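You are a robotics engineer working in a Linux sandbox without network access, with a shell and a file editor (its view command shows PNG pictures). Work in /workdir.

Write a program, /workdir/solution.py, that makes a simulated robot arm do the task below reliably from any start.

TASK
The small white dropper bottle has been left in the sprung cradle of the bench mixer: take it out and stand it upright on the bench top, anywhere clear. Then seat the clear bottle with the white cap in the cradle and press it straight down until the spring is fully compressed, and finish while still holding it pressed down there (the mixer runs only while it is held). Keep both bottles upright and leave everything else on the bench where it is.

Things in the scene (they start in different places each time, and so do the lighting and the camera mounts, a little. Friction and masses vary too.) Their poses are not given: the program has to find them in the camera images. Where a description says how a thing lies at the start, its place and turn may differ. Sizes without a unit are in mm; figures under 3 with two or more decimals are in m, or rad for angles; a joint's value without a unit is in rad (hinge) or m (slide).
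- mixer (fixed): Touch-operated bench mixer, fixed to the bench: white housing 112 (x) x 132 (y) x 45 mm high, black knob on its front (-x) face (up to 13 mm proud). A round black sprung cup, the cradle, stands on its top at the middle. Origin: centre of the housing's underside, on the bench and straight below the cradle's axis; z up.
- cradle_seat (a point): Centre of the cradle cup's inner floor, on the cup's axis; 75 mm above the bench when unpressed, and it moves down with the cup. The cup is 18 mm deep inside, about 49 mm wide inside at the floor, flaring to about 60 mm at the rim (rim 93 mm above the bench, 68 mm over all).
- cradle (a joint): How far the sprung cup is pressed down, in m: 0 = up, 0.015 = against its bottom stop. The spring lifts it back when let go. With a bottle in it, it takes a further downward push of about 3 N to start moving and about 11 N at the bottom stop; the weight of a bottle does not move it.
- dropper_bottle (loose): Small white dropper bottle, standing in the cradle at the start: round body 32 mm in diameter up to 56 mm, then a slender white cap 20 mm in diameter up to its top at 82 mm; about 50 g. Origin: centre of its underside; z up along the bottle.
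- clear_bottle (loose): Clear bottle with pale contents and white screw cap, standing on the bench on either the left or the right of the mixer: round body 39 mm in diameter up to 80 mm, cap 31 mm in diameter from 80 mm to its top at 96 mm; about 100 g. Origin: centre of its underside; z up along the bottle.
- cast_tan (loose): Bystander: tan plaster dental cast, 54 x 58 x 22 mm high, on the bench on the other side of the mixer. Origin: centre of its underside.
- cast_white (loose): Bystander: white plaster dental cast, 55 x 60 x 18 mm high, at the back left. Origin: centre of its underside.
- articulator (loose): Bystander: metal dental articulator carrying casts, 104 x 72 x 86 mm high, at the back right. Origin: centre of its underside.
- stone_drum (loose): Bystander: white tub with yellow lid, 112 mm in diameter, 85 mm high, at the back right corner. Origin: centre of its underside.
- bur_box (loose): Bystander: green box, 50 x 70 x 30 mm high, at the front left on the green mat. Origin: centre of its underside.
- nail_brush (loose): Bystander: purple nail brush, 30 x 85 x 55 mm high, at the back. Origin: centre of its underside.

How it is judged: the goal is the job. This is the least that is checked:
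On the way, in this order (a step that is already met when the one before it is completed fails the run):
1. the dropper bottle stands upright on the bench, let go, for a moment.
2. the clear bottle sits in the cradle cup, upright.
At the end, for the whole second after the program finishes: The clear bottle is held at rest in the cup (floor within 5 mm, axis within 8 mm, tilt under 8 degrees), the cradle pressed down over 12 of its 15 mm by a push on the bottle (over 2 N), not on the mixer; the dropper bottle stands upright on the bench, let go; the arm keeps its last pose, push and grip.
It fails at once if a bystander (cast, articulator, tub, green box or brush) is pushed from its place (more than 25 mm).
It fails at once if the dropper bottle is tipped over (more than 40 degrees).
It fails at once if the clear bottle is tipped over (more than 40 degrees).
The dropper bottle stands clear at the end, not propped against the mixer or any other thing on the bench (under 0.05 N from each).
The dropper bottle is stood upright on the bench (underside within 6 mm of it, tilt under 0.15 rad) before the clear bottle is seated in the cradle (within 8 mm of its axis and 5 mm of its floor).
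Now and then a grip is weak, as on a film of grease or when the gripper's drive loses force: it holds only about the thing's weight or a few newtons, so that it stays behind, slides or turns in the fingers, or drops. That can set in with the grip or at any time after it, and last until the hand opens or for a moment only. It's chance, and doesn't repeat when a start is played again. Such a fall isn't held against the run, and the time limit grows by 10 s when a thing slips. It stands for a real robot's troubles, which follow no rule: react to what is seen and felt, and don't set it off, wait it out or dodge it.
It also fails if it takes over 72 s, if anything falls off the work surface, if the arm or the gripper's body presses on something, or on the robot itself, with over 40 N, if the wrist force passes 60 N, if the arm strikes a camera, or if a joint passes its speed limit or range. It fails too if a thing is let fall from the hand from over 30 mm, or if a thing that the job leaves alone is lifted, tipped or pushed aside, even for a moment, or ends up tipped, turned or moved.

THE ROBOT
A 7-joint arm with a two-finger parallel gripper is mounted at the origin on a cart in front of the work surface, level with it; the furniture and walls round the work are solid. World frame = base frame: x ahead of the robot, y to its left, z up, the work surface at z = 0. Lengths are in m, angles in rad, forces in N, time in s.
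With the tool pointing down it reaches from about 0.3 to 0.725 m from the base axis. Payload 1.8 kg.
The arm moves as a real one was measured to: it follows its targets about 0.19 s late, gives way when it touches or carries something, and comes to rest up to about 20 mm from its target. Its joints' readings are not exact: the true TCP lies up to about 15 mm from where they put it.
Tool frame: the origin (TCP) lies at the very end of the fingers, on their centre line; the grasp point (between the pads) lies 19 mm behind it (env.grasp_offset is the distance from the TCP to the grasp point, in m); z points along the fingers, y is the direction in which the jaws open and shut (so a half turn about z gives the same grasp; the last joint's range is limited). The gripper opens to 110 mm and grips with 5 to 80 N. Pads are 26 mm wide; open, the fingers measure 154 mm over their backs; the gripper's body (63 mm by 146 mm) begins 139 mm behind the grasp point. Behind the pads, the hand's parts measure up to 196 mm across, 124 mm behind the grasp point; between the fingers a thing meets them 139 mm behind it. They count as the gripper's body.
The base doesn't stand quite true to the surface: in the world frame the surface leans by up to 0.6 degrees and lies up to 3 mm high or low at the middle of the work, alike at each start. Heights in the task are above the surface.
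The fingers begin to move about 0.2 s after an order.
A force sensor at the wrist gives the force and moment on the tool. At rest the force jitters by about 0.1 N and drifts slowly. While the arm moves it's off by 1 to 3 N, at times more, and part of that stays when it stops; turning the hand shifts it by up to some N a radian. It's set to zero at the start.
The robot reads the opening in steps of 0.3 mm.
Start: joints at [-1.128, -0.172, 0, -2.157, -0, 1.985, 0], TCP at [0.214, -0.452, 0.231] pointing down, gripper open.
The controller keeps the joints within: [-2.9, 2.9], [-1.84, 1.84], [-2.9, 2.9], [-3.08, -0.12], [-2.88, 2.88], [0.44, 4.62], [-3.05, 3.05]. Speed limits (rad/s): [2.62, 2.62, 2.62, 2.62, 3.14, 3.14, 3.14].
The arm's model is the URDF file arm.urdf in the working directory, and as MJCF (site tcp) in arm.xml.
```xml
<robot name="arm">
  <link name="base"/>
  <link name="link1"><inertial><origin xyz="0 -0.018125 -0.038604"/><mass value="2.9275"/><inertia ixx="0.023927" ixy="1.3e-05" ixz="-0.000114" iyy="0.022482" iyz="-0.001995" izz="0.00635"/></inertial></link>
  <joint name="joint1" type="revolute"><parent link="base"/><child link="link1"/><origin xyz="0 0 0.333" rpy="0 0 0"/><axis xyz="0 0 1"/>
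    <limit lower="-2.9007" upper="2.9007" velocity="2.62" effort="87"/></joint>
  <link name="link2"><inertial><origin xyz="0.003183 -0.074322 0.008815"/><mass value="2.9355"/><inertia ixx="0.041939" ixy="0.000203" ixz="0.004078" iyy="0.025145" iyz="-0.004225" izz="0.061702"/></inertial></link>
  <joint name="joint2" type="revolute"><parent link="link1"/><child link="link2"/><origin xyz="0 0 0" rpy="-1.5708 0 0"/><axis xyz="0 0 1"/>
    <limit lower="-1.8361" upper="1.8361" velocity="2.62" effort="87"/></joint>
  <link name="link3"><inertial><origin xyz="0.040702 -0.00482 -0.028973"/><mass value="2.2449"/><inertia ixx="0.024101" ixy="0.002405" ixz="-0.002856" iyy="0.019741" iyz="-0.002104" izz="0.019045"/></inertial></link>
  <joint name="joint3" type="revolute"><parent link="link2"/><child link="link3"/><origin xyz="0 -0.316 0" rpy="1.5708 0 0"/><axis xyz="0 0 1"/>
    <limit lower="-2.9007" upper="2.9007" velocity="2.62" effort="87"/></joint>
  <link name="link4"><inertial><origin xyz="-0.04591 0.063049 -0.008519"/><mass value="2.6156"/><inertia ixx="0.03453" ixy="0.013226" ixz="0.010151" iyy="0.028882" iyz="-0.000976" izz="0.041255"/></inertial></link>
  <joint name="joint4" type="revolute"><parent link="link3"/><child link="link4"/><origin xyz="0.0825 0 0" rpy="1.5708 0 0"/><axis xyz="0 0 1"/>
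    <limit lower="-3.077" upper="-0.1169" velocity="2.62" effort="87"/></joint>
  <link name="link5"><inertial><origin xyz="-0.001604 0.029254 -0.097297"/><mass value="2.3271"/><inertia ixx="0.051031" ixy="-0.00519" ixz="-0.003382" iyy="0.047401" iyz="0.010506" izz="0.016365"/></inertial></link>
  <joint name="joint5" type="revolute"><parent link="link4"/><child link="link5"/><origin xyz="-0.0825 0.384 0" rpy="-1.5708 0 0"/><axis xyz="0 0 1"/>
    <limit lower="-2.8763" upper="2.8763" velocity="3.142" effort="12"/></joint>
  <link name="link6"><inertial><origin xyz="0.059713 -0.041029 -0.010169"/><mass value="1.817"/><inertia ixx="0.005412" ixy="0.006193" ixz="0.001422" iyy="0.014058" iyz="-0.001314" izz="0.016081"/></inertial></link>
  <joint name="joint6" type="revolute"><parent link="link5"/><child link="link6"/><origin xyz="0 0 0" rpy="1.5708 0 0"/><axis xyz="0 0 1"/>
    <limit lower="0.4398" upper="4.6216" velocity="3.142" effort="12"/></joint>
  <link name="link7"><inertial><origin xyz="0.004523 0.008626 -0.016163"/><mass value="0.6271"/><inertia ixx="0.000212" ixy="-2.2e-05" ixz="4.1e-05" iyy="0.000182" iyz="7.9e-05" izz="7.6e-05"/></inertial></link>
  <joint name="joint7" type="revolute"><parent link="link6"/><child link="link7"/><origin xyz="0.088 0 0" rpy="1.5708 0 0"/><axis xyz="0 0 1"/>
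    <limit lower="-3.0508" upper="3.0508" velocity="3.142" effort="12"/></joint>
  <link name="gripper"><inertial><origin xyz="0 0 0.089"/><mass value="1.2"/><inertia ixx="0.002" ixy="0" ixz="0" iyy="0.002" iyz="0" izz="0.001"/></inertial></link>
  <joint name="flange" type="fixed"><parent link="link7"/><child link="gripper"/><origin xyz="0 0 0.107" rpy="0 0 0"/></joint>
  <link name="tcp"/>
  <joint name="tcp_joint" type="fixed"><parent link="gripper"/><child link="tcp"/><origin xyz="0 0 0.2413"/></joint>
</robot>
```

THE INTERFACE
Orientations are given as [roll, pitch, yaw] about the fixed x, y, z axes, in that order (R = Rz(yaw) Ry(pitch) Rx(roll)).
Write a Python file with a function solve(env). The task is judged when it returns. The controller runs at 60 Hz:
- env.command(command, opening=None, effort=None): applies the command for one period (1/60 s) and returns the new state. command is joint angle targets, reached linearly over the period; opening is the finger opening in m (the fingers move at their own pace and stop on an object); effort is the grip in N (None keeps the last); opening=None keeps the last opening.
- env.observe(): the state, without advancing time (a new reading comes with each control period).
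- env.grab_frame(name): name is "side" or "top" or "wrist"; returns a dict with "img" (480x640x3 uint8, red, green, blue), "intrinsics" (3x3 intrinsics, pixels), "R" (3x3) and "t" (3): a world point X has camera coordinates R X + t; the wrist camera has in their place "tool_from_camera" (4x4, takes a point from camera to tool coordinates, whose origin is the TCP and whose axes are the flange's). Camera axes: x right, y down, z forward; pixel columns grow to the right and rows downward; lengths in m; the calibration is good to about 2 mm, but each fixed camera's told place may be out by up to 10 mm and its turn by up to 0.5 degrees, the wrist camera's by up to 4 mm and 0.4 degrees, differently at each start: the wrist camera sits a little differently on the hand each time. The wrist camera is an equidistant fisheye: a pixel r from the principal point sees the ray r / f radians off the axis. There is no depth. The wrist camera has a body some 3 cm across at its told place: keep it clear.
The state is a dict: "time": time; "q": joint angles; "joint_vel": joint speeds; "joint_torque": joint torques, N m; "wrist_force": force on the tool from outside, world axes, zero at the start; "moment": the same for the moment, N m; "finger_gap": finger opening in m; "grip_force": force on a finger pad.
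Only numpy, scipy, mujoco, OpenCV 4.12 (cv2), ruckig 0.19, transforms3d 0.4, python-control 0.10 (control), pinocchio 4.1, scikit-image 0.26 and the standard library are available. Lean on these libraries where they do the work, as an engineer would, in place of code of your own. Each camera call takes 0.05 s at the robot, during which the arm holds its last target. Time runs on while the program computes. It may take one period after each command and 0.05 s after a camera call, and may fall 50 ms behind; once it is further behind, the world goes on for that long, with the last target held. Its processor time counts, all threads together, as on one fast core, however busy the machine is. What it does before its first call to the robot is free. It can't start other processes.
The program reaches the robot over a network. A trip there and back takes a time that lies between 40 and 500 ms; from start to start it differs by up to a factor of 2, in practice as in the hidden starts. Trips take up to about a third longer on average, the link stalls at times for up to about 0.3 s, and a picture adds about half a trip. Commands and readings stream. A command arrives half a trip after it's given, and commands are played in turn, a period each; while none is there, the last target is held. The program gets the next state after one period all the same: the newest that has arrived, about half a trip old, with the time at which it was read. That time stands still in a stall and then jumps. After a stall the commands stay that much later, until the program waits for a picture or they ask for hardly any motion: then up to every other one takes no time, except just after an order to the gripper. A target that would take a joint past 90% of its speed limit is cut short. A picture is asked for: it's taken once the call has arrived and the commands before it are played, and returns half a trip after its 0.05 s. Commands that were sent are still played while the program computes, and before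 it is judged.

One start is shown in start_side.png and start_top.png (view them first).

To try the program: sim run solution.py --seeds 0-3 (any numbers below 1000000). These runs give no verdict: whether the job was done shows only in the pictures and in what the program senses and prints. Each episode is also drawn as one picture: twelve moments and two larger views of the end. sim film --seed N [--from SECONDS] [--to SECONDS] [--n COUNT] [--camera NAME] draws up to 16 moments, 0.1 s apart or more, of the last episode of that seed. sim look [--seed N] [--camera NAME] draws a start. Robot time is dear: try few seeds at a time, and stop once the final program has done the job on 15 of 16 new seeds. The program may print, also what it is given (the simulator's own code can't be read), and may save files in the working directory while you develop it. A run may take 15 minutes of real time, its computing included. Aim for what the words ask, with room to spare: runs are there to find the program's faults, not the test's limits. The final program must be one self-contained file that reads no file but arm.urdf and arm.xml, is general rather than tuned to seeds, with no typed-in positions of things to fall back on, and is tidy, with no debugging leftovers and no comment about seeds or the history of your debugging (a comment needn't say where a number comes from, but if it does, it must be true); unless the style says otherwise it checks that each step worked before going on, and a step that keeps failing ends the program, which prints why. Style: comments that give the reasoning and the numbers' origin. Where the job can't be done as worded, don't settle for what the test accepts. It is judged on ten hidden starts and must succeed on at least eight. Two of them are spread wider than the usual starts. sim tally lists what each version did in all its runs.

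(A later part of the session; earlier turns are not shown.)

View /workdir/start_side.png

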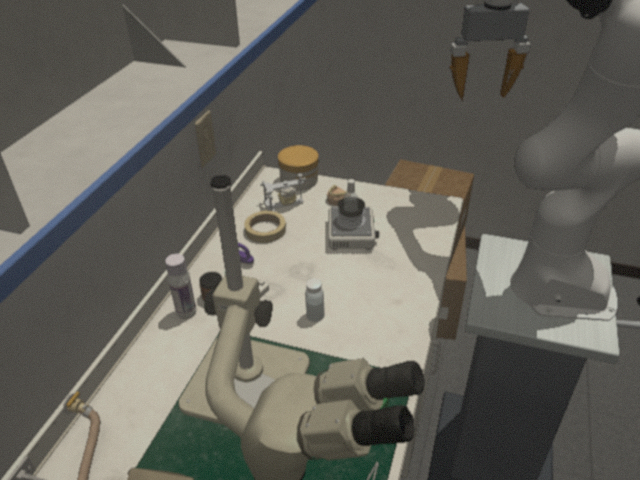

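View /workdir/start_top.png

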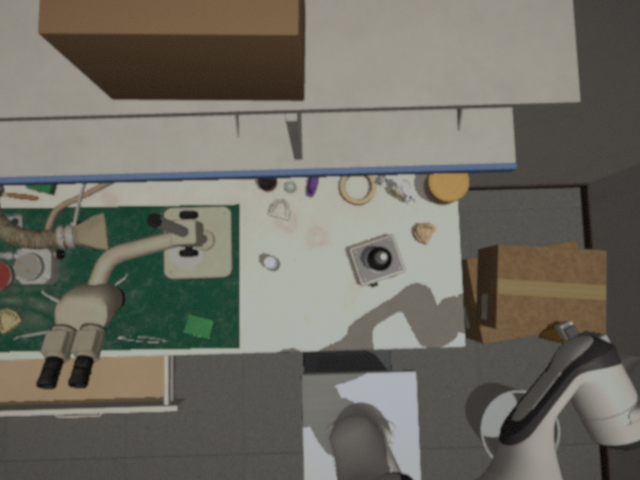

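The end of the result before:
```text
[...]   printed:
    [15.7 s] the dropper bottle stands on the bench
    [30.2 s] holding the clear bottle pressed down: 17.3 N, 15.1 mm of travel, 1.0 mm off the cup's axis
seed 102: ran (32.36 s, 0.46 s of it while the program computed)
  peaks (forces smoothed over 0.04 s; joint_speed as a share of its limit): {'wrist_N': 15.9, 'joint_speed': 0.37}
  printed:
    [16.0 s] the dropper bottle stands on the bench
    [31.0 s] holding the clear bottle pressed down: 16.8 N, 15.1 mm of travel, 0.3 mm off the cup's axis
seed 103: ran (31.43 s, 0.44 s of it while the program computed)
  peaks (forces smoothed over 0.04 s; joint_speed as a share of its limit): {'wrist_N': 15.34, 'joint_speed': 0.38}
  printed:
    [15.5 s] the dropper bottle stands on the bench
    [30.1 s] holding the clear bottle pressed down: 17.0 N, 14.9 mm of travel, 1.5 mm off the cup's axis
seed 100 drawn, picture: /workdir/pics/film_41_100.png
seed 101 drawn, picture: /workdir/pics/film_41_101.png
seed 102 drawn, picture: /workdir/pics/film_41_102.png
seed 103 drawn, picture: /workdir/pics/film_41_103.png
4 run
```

```bash
cd /workdir; cat > ends.py <<'E'
import sys,glob,cv2,numpy as np,os
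r=[]
for s in sys.argv[1:]:
    im=cv2.imread(max(glob.glob(f'pics/film_*_{s}.png'),key=os.path.getmtime))
    a=cv2.resize(im[20:170,60:260],(480,360),interpolation=cv2.INTER_CUBIC);b=cv2.resize(im[470:620,960:1160],(480,360),interpolation=cv2.INTER_CUBIC)
    w=im[690:1050,60:540];t=cv2.resize(im[800:1010,800:1080],(480,360),interpolation=cv2.INTER_CUBIC);cv2.putText(a,s,(5,30),0,1,(0,0,255),2);r.append(np.hstack([a,b,w,t]))
cv2.imwrite('m.png',np.vstack(r))
E
python ends.py 100 101 102 103
```

View /workdir/m.png

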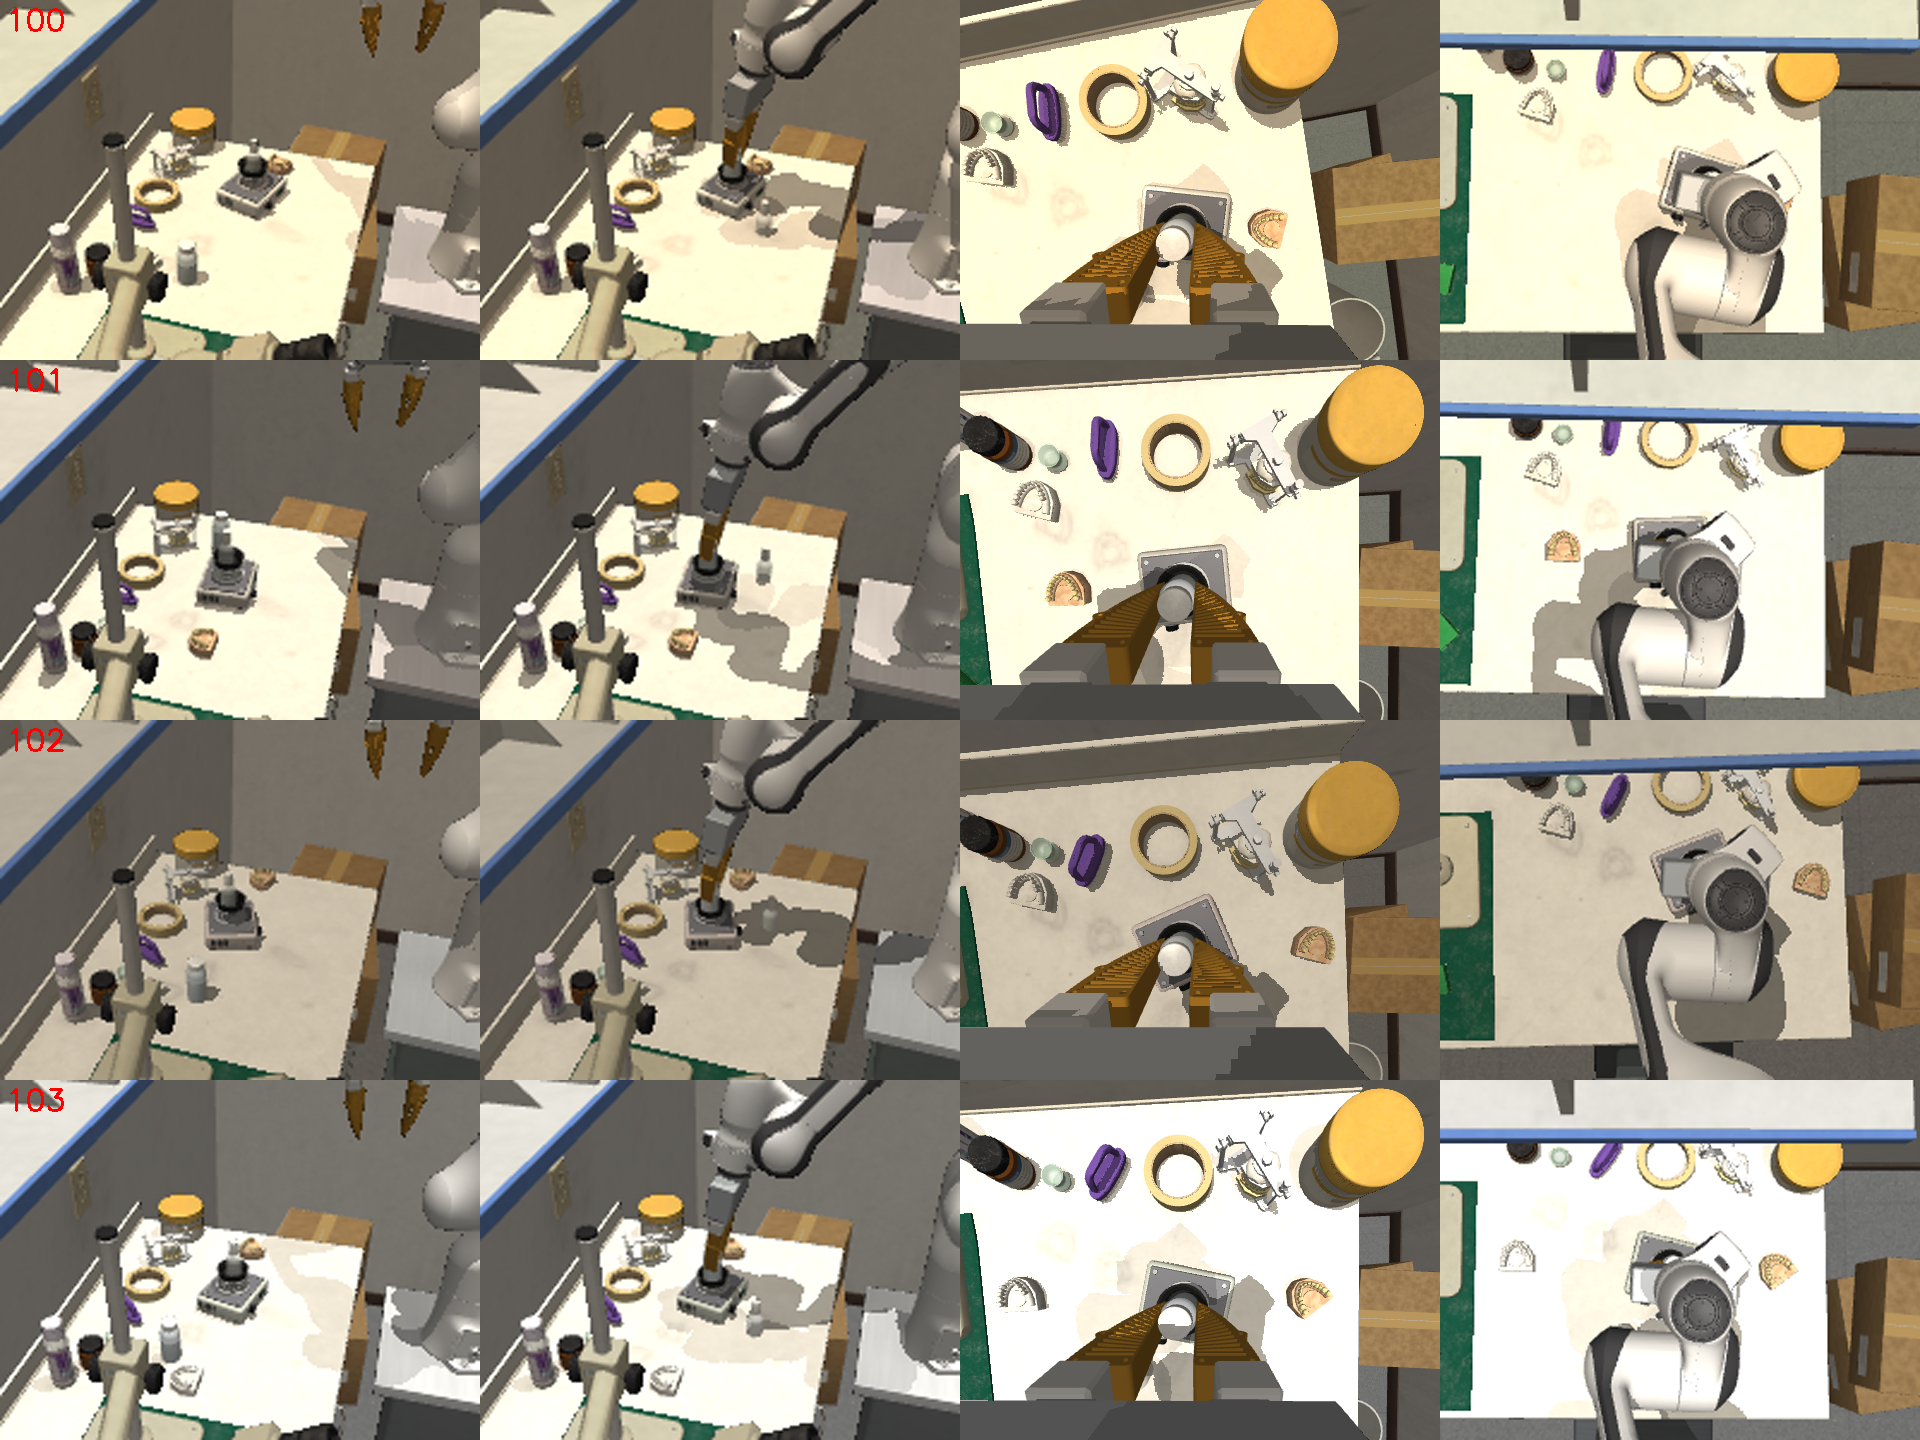

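```bash
cd /workdir; sim run solution.py --seeds 104-109 | grep -v "drawn\|printed"; python ends.py 104 105 106 107 108 109
```

View /workdir/m.png

```text
seed 104: ran (30.5 s, 0.37 s of it while the program computed)
  peaks (forces smoothed over 0.04 s; joint_speed as a share of its limit): {'wrist_N': 15.57, 'joint_speed': 0.37}
    [14.8 s] the dropper bottle stands on the bench
    [29.1 s] holding the clear bottle pressed down: 16.9 N, 14.8 mm of travel, 1.5 mm off the cup's axis
seed 105: ran (32.31 s, 0.36 s of it while the program computed)
  peaks (forces smoothed over 0.04 s; joint_speed as a share of its limit): {'wrist_N': 16.1, 'joint_speed': 0.37}
    [15.8 s] the dropper bottle stands on the bench
    [30.9 s] holding the clear bottle pressed down: 16.9 N, 15.2 mm of travel, 1.1 mm off the cup's axis
seed 106: ran (32.73 s, 0.44 s of it while the program computed)
  peaks (forces smoothed over 0.04 s; joint_speed as a share of its limit): {'wrist_N': 15.92, 'joint_speed': 0.37}
    [15.5 s] the dropper bottle stands on the bench
    [31.4 s] holding the clear bottle pressed down: 16.8 N, 15.0 mm of travel, 1.3 mm off the cup's axis
seed 107: ran (31.81 s, 0.38 s of it while the program computed)
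  peaks (forces smoothed over 0.04 s; joint_speed as a share of its limit): {'wrist_N': 15.42, 'joint_speed': 0.37}
    [15.5 s] the dropper bottle stands on the bench
    [30.4 s] holding the clear bottle pressed down: 17.1 N, 15.0 mm of travel, 1.0 mm off the cup's axis
seed 108: ran (31.43 s, 0.38 s of it while the program computed)
  peaks (forces smoothed over 0.04 s; joint_speed as a share of its limit): {'wrist_N': 15.75, 'joint_speed': 0.37}
    [15.6 s] the dropper bottle stands on the bench
    [30.0 s] holding the clear bottle pressed down: 16.9 N, 15.1 mm of travel, 1.5 mm off the cup's axis
seed 109: ran (31.14 s, 0.31 s of it while the program computed)
  peaks (forces smoothed over 0.04 s; joint_speed as a share of its limit): {'wrist_N': 16.09, 'joint_speed': 0.37}
    [15.4 s] the dropper bottle stands on the bench
    [29.8 s] holding the clear bottle pressed down: 16.7 N, 15.0 mm of travel, 0.9 mm off the cup's axis
6 run
```

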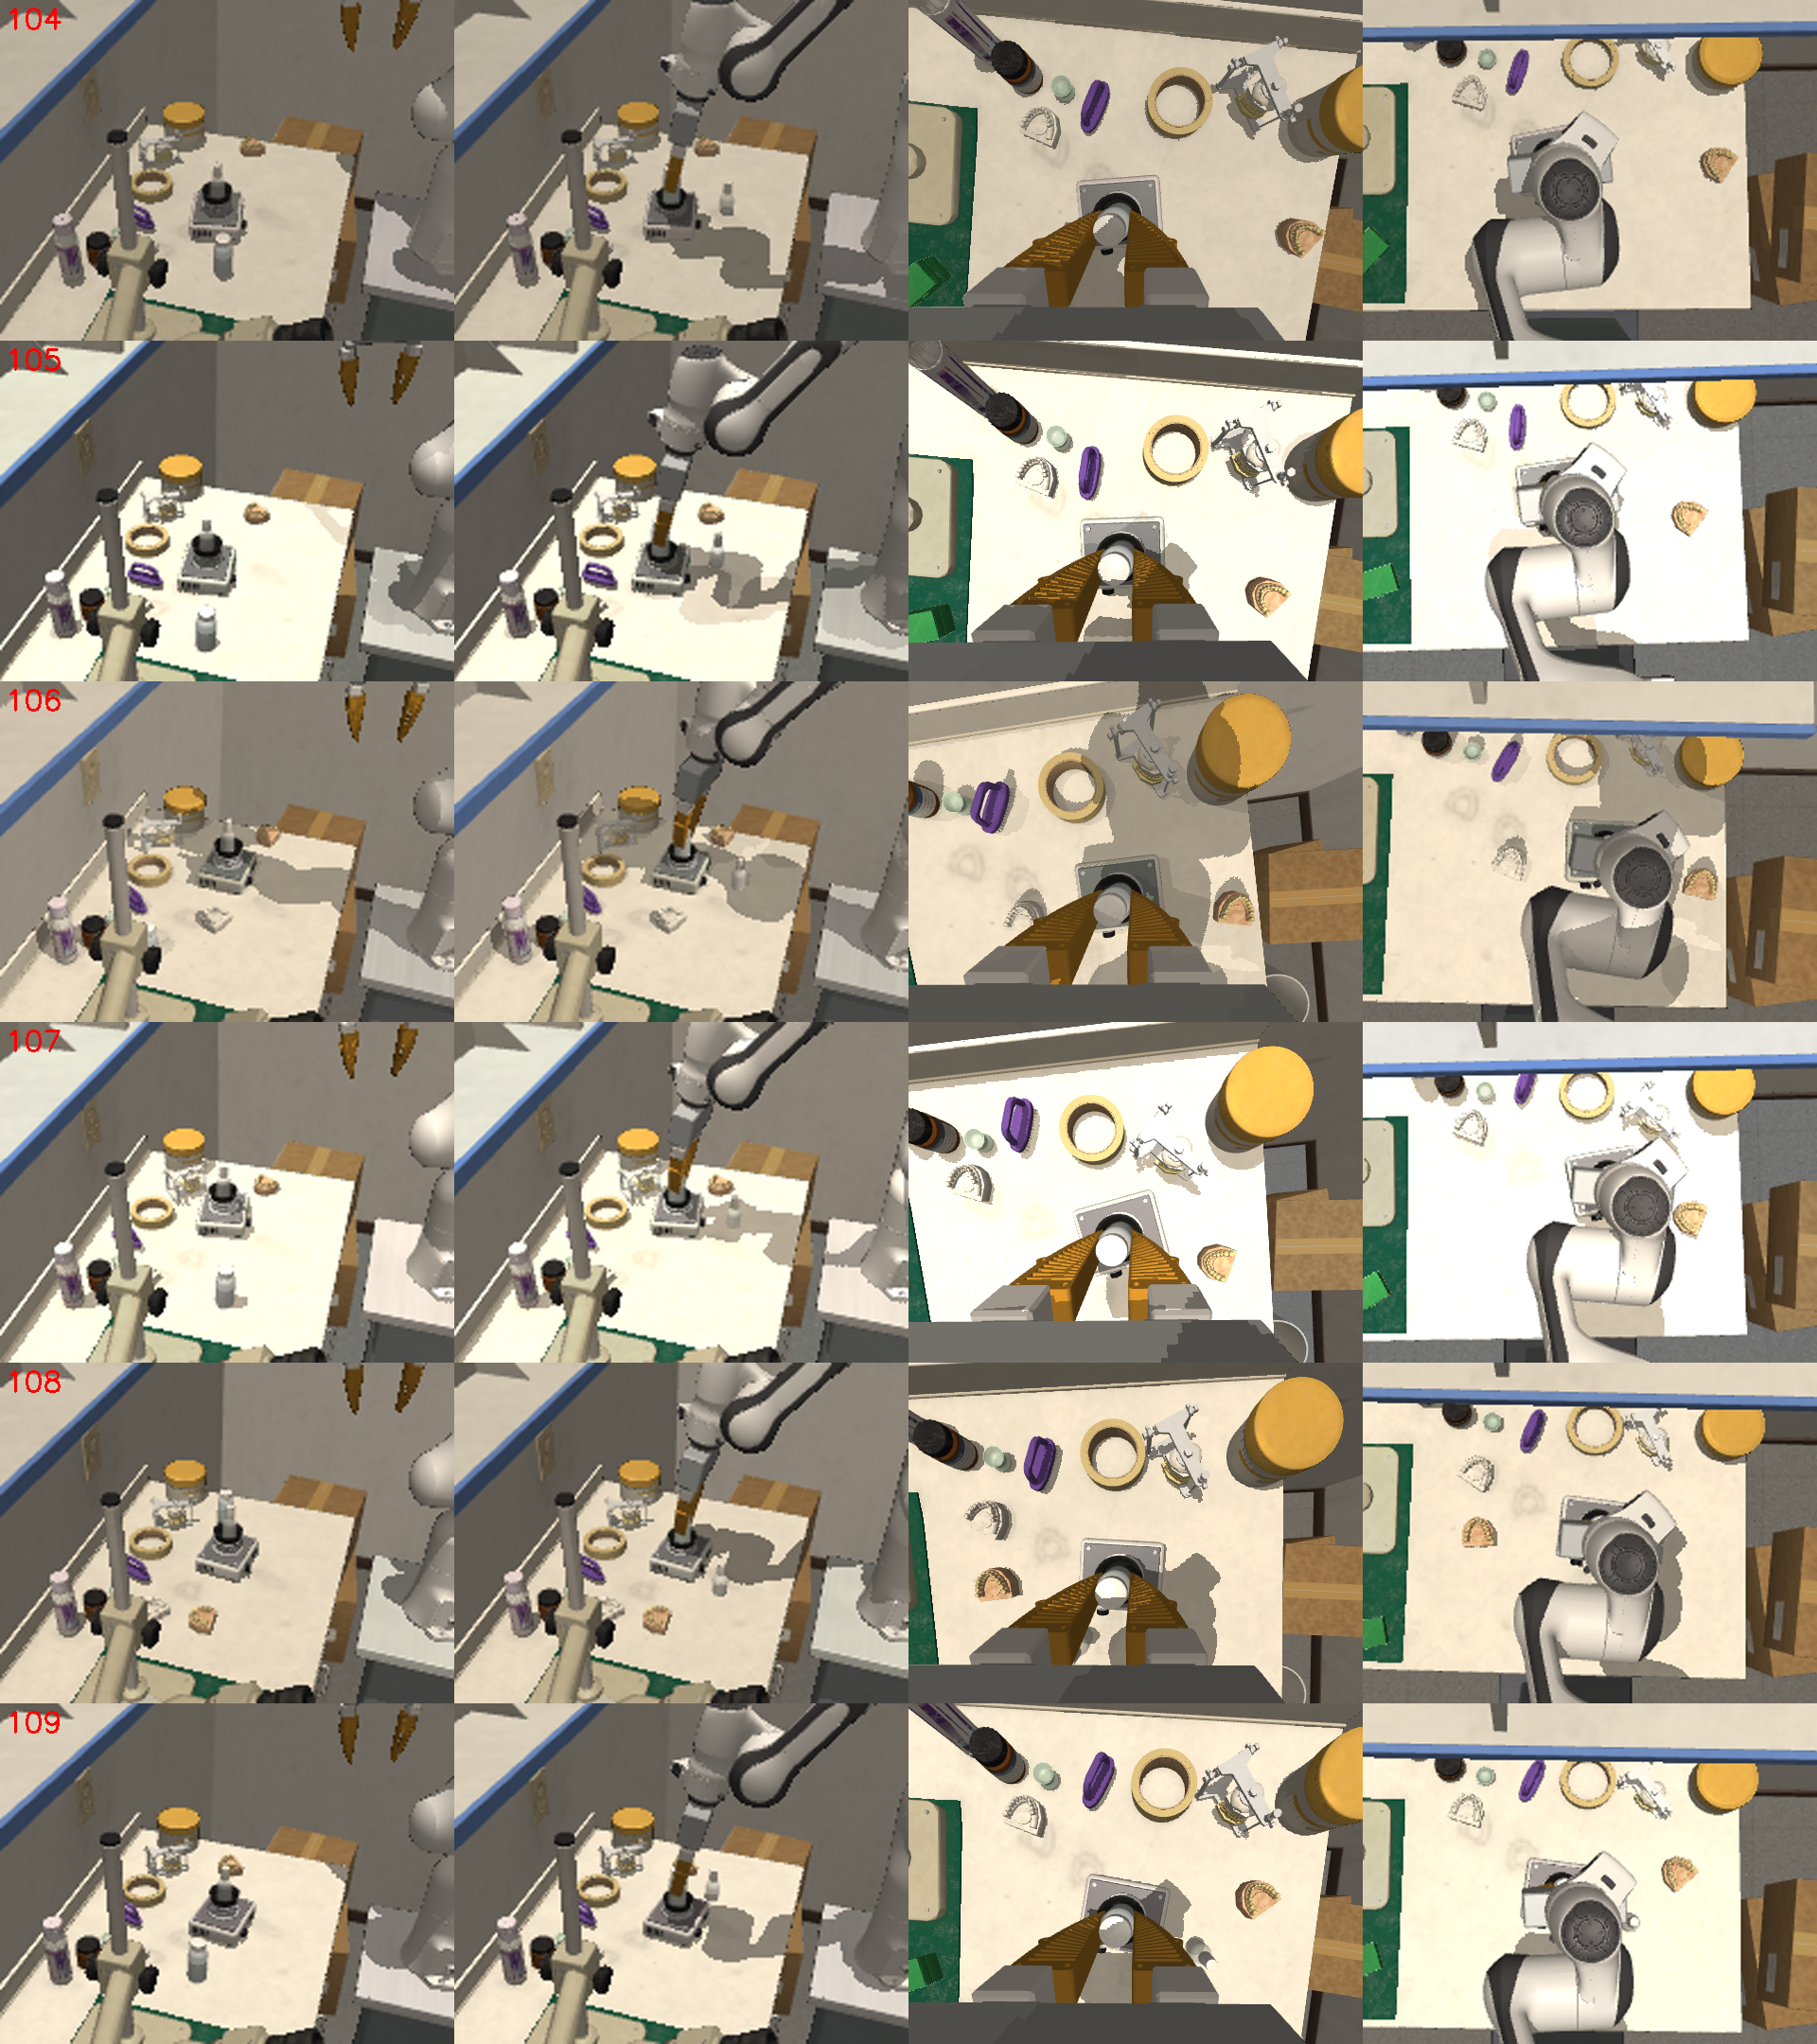

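```bash
cd /workdir; sim run solution.py --seeds 110-115 | grep -v "drawn\|printed"; python ends.py 110 111 112 113 114 115; sim tally
```

View /workdir/m.png

```text
seed 110: ran (30.97 s, 0.43 s of it while the program computed)
  peaks (forces smoothed over 0.04 s; joint_speed as a share of its limit): {'wrist_N': 16.83, 'joint_speed': 0.37}
    [15.5 s] the dropper bottle stands on the bench
    [29.6 s] holding the clear bottle pressed down: 17.8 N, 15.2 mm of travel, 1.9 mm off the cup's axis
seed 111: ran (31.6 s, 0.38 s of it while the program computed)
  peaks (forces smoothed over 0.04 s; joint_speed as a share of its limit): {'wrist_N': 15.8, 'joint_speed': 0.37}
    [15.5 s] the dropper bottle stands on the bench
    [30.2 s] holding the clear bottle pressed down: 17.6 N, 15.0 mm of travel, 1.4 mm off the cup's axis
seed 112: ran (32.62 s, 0.37 s of it while the program computed)
  peaks (forces smoothed over 0.04 s; joint_speed as a share of its limit): {'wrist_N': 16.2, 'joint_speed': 0.37}
    [15.3 s] the dropper bottle stands on the bench
    [31.3 s] holding the clear bottle pressed down: 17.6 N, 15.2 mm of travel, 0.5 mm off the cup's axis
seed 113: ran (31.25 s, 0.37 s of it while the program computed)
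  peaks (forces smoothed over 0.04 s; joint_speed as a share of its limit): {'wrist_N': 15.93, 'joint_speed': 0.38}
    [15.6 s] the dropper bottle stands on the bench
    [29.9 s] holding the clear bottle pressed down: 16.9 N, 14.8 mm of travel, 0.8 mm off the cup's axis
seed 114: ran (30.78 s, 0.32 s of it while the program computed)
  peaks (forces smoothed over 0.04 s; joint_speed as a share of its limit): {'wrist_N': 16.67, 'joint_speed': 0.38}
    [14.7 s] the dropper bottle stands on the bench
    [29.4 s] holding the clear bottle pressed down: 17.5 N, 15.3 mm of travel, 1.6 mm off the cup's axis
seed 115: ran (32.47 s, 0.33 s of it while the program computed)
  peaks (forces smoothed over 0.04 s; joint_speed as a share of its limit): {'wrist_N': 15.56, 'joint_speed': 0.37}
    [15.7 s] the dropper bottle stands on the bench
    [31.1 s] holding the clear bottle pressed down: 16.9 N, 14.9 mm of travel, 1.9 mm off the cup's axis
6 run
version 1, probe0.py: 2 runs, on seeds 0-1; peak wrist force 0 N, highest fall 0 mm, largest shift of a thing to be left alone 0 mm
version 2, probe0.py: 16 runs, on seeds 0-15; peak wrist force 0 N, highest fall 0 mm, largest shift of a thing to be left alone 0 mm
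version 3, probe1.py: 2 runs, on seeds 2,4; peak wrist force 1 N, highest fall 0 mm, largest shift of a thing to be left alone 0 mm
version 4, dev.py: 1 runs, on seeds 2; peak wrist force 16 N, highest fall 0 mm, largest shift of a thing to be left alone 0 mm
version 5, dev.py: 3 runs, on seeds 4,11,14; peak wrist force 16 N, highest fall 0 mm, largest shift of a thing to be left alone 0 mm
version 6, dev.py: 4 runs, on seeds 5-8; peak wrist force 15 N, highest fall 35 mm, largest shift of a thing to be left alone 0 mm
version 7, dev.py: 2 runs, on seeds 7-8; peak wrist force 16 N, highest fall 0 mm, largest shift of a thing to be left alone 0 mm
version 8, dev_fault.py: 1 runs, on seeds 12; peak wrist force 16 N, highest fall 0 mm, largest shift of a thing to be left alone 0 mm
version 9, dev_fault.py: 1 runs, on seeds 13; peak wrist force 2 N, highest fall 56 mm, largest shift of a thing to be left alone 0 mm
version 10, dev_fault.py: 1 runs, on seeds 15; peak wrist force 16 N, highest fall 0 mm, largest shift of a thing to be left alone 0 mm
version 11, dev.py: 4 runs, on seeds 20-23; peak wrist force 16 N, highest fall 0 mm, largest shift of a thing to be left alone 0 mm
version 12, solution.py as it stands: 16 runs, on seeds 100-115; peak wrist force 17 N, highest fall 0 mm, largest shift of a thing to be left alone 0 mm
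```

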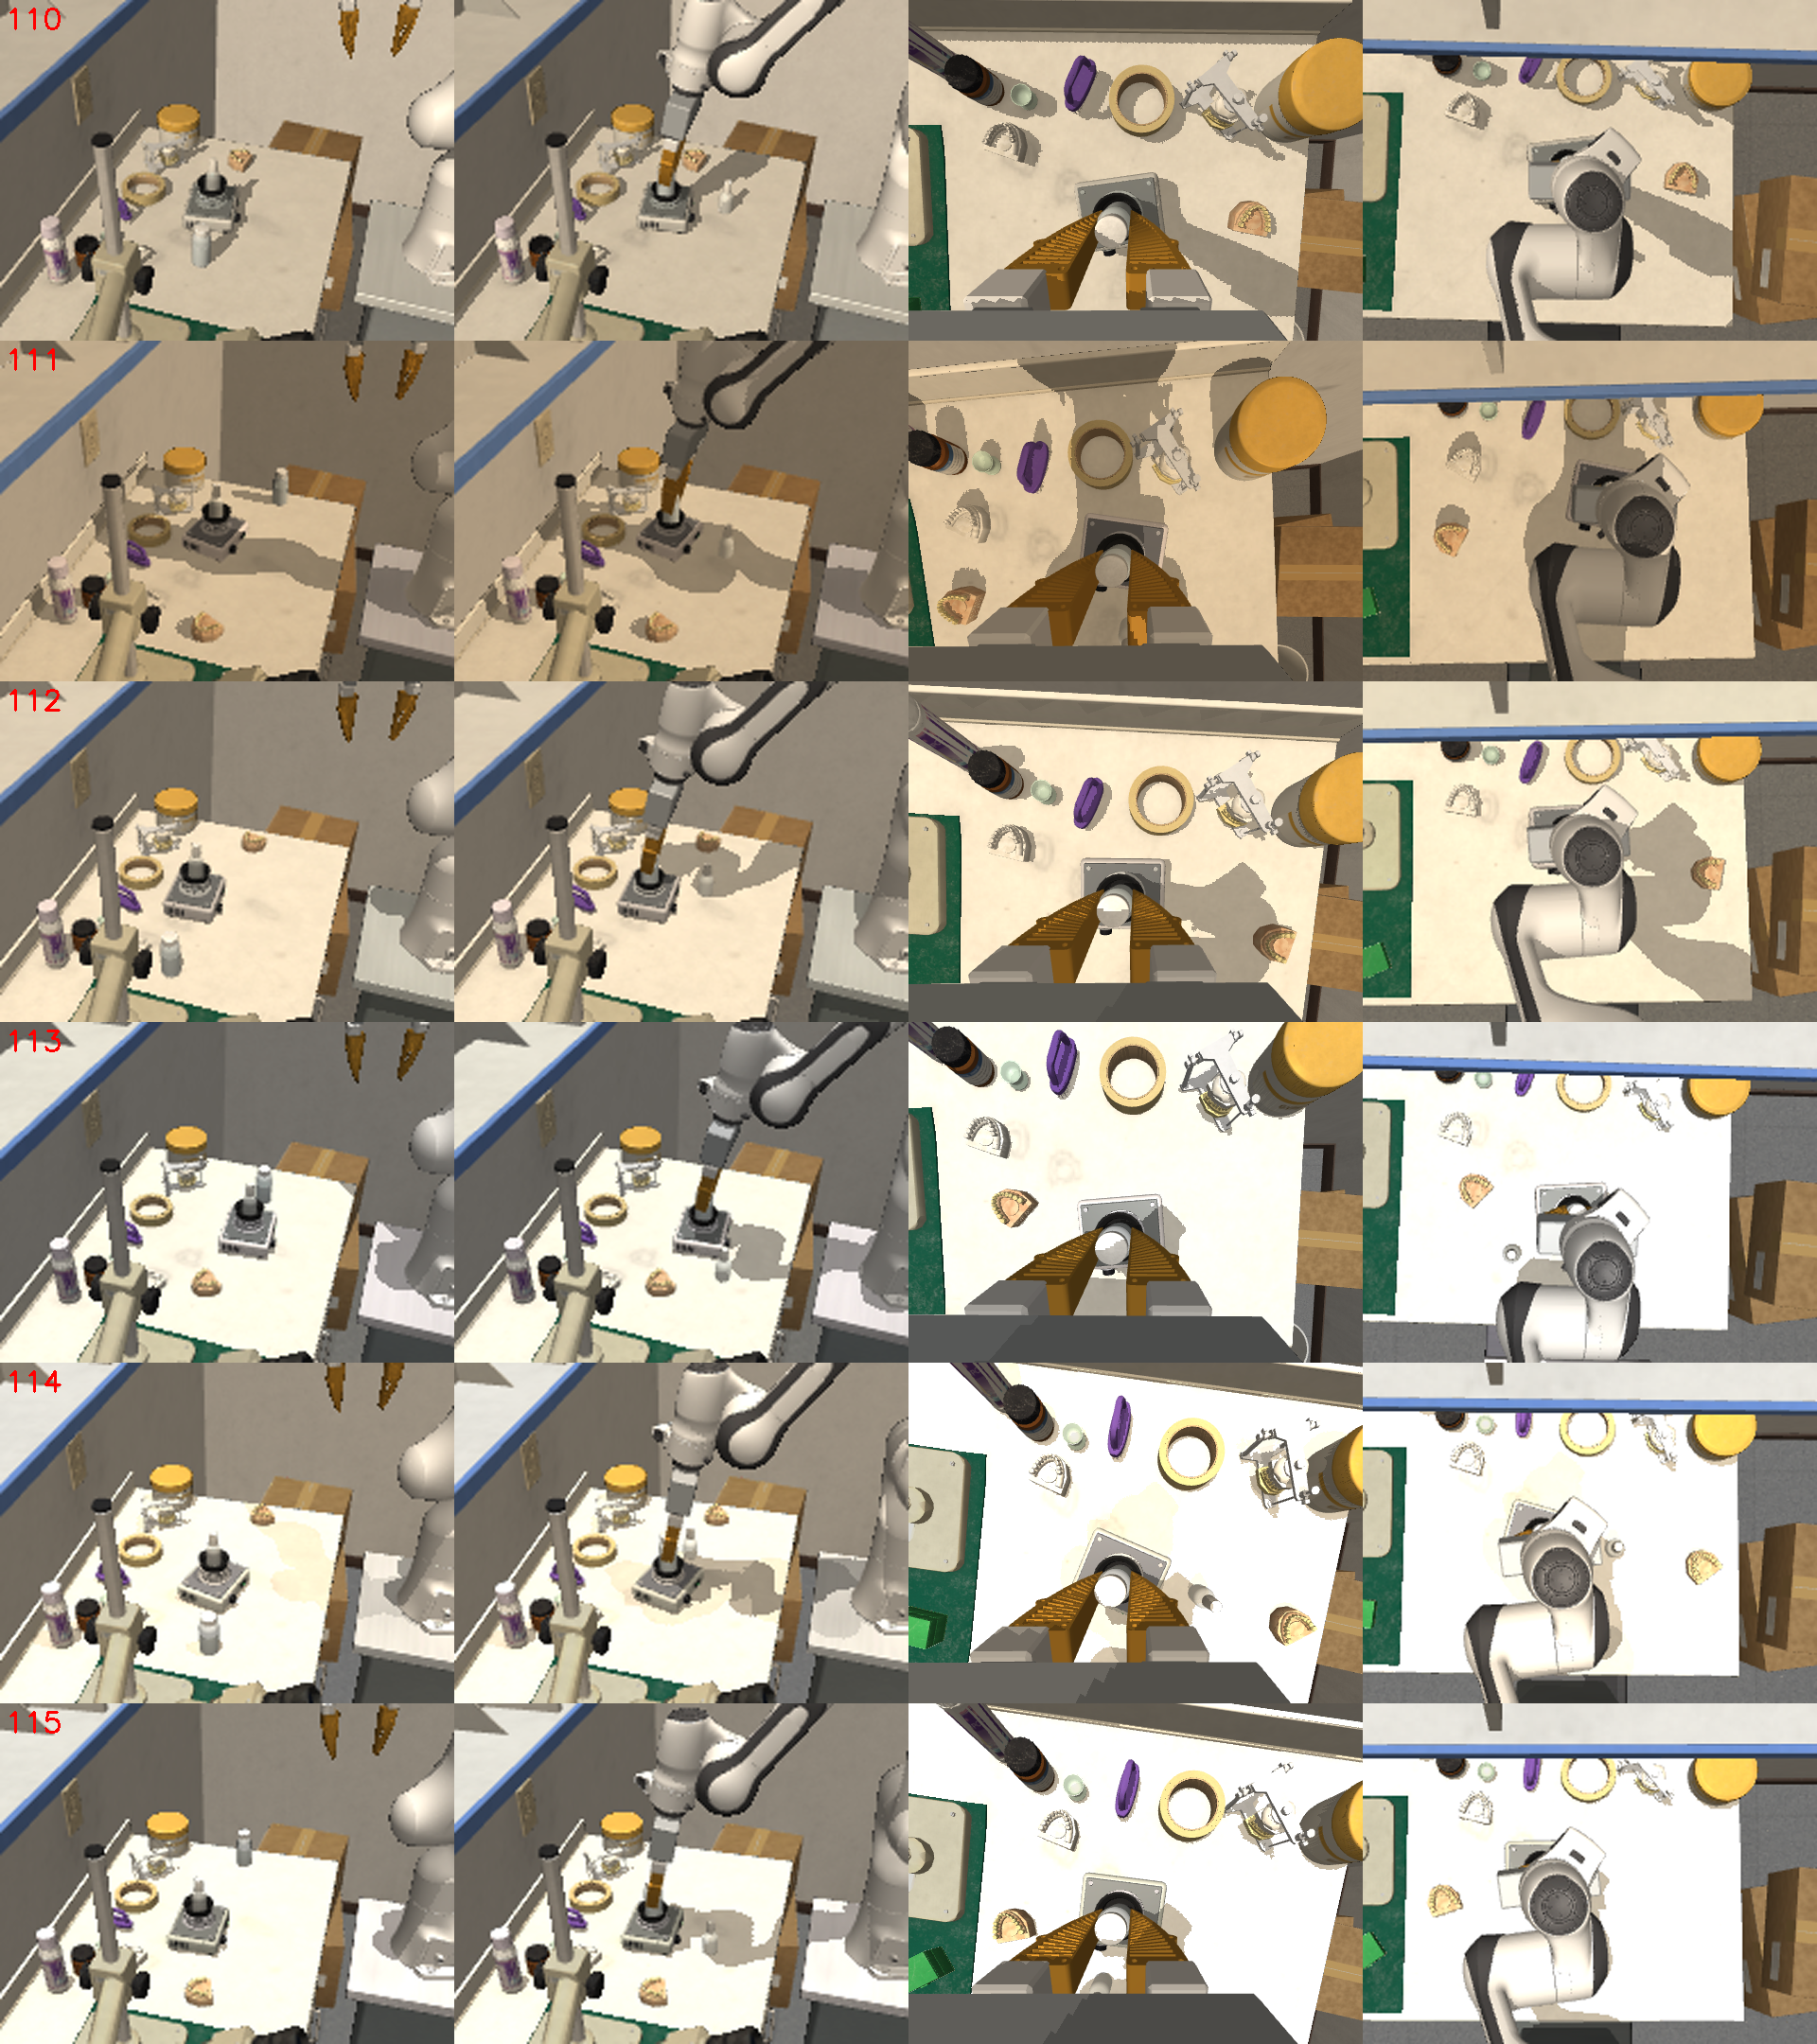

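```bash
cd /workdir; grep -nci "dbg\|seed\|pickle\|debug" solution.py; grep -n "open(\|from_xml" solution.py; wc -l solution.py; sim tally | tail -1
```

```text
0
332:        self.model = mujoco.MjModel.from_xml_path("arm.xml")
510:    def open(self):
750:        arm.open()
921 solution.py
version 12, solution.py as it stands: 16 runs, on seeds 100-115; peak wrist force 17 N, highest fall 0 mm, largest shift of a thing to be left alone 0 mm
```

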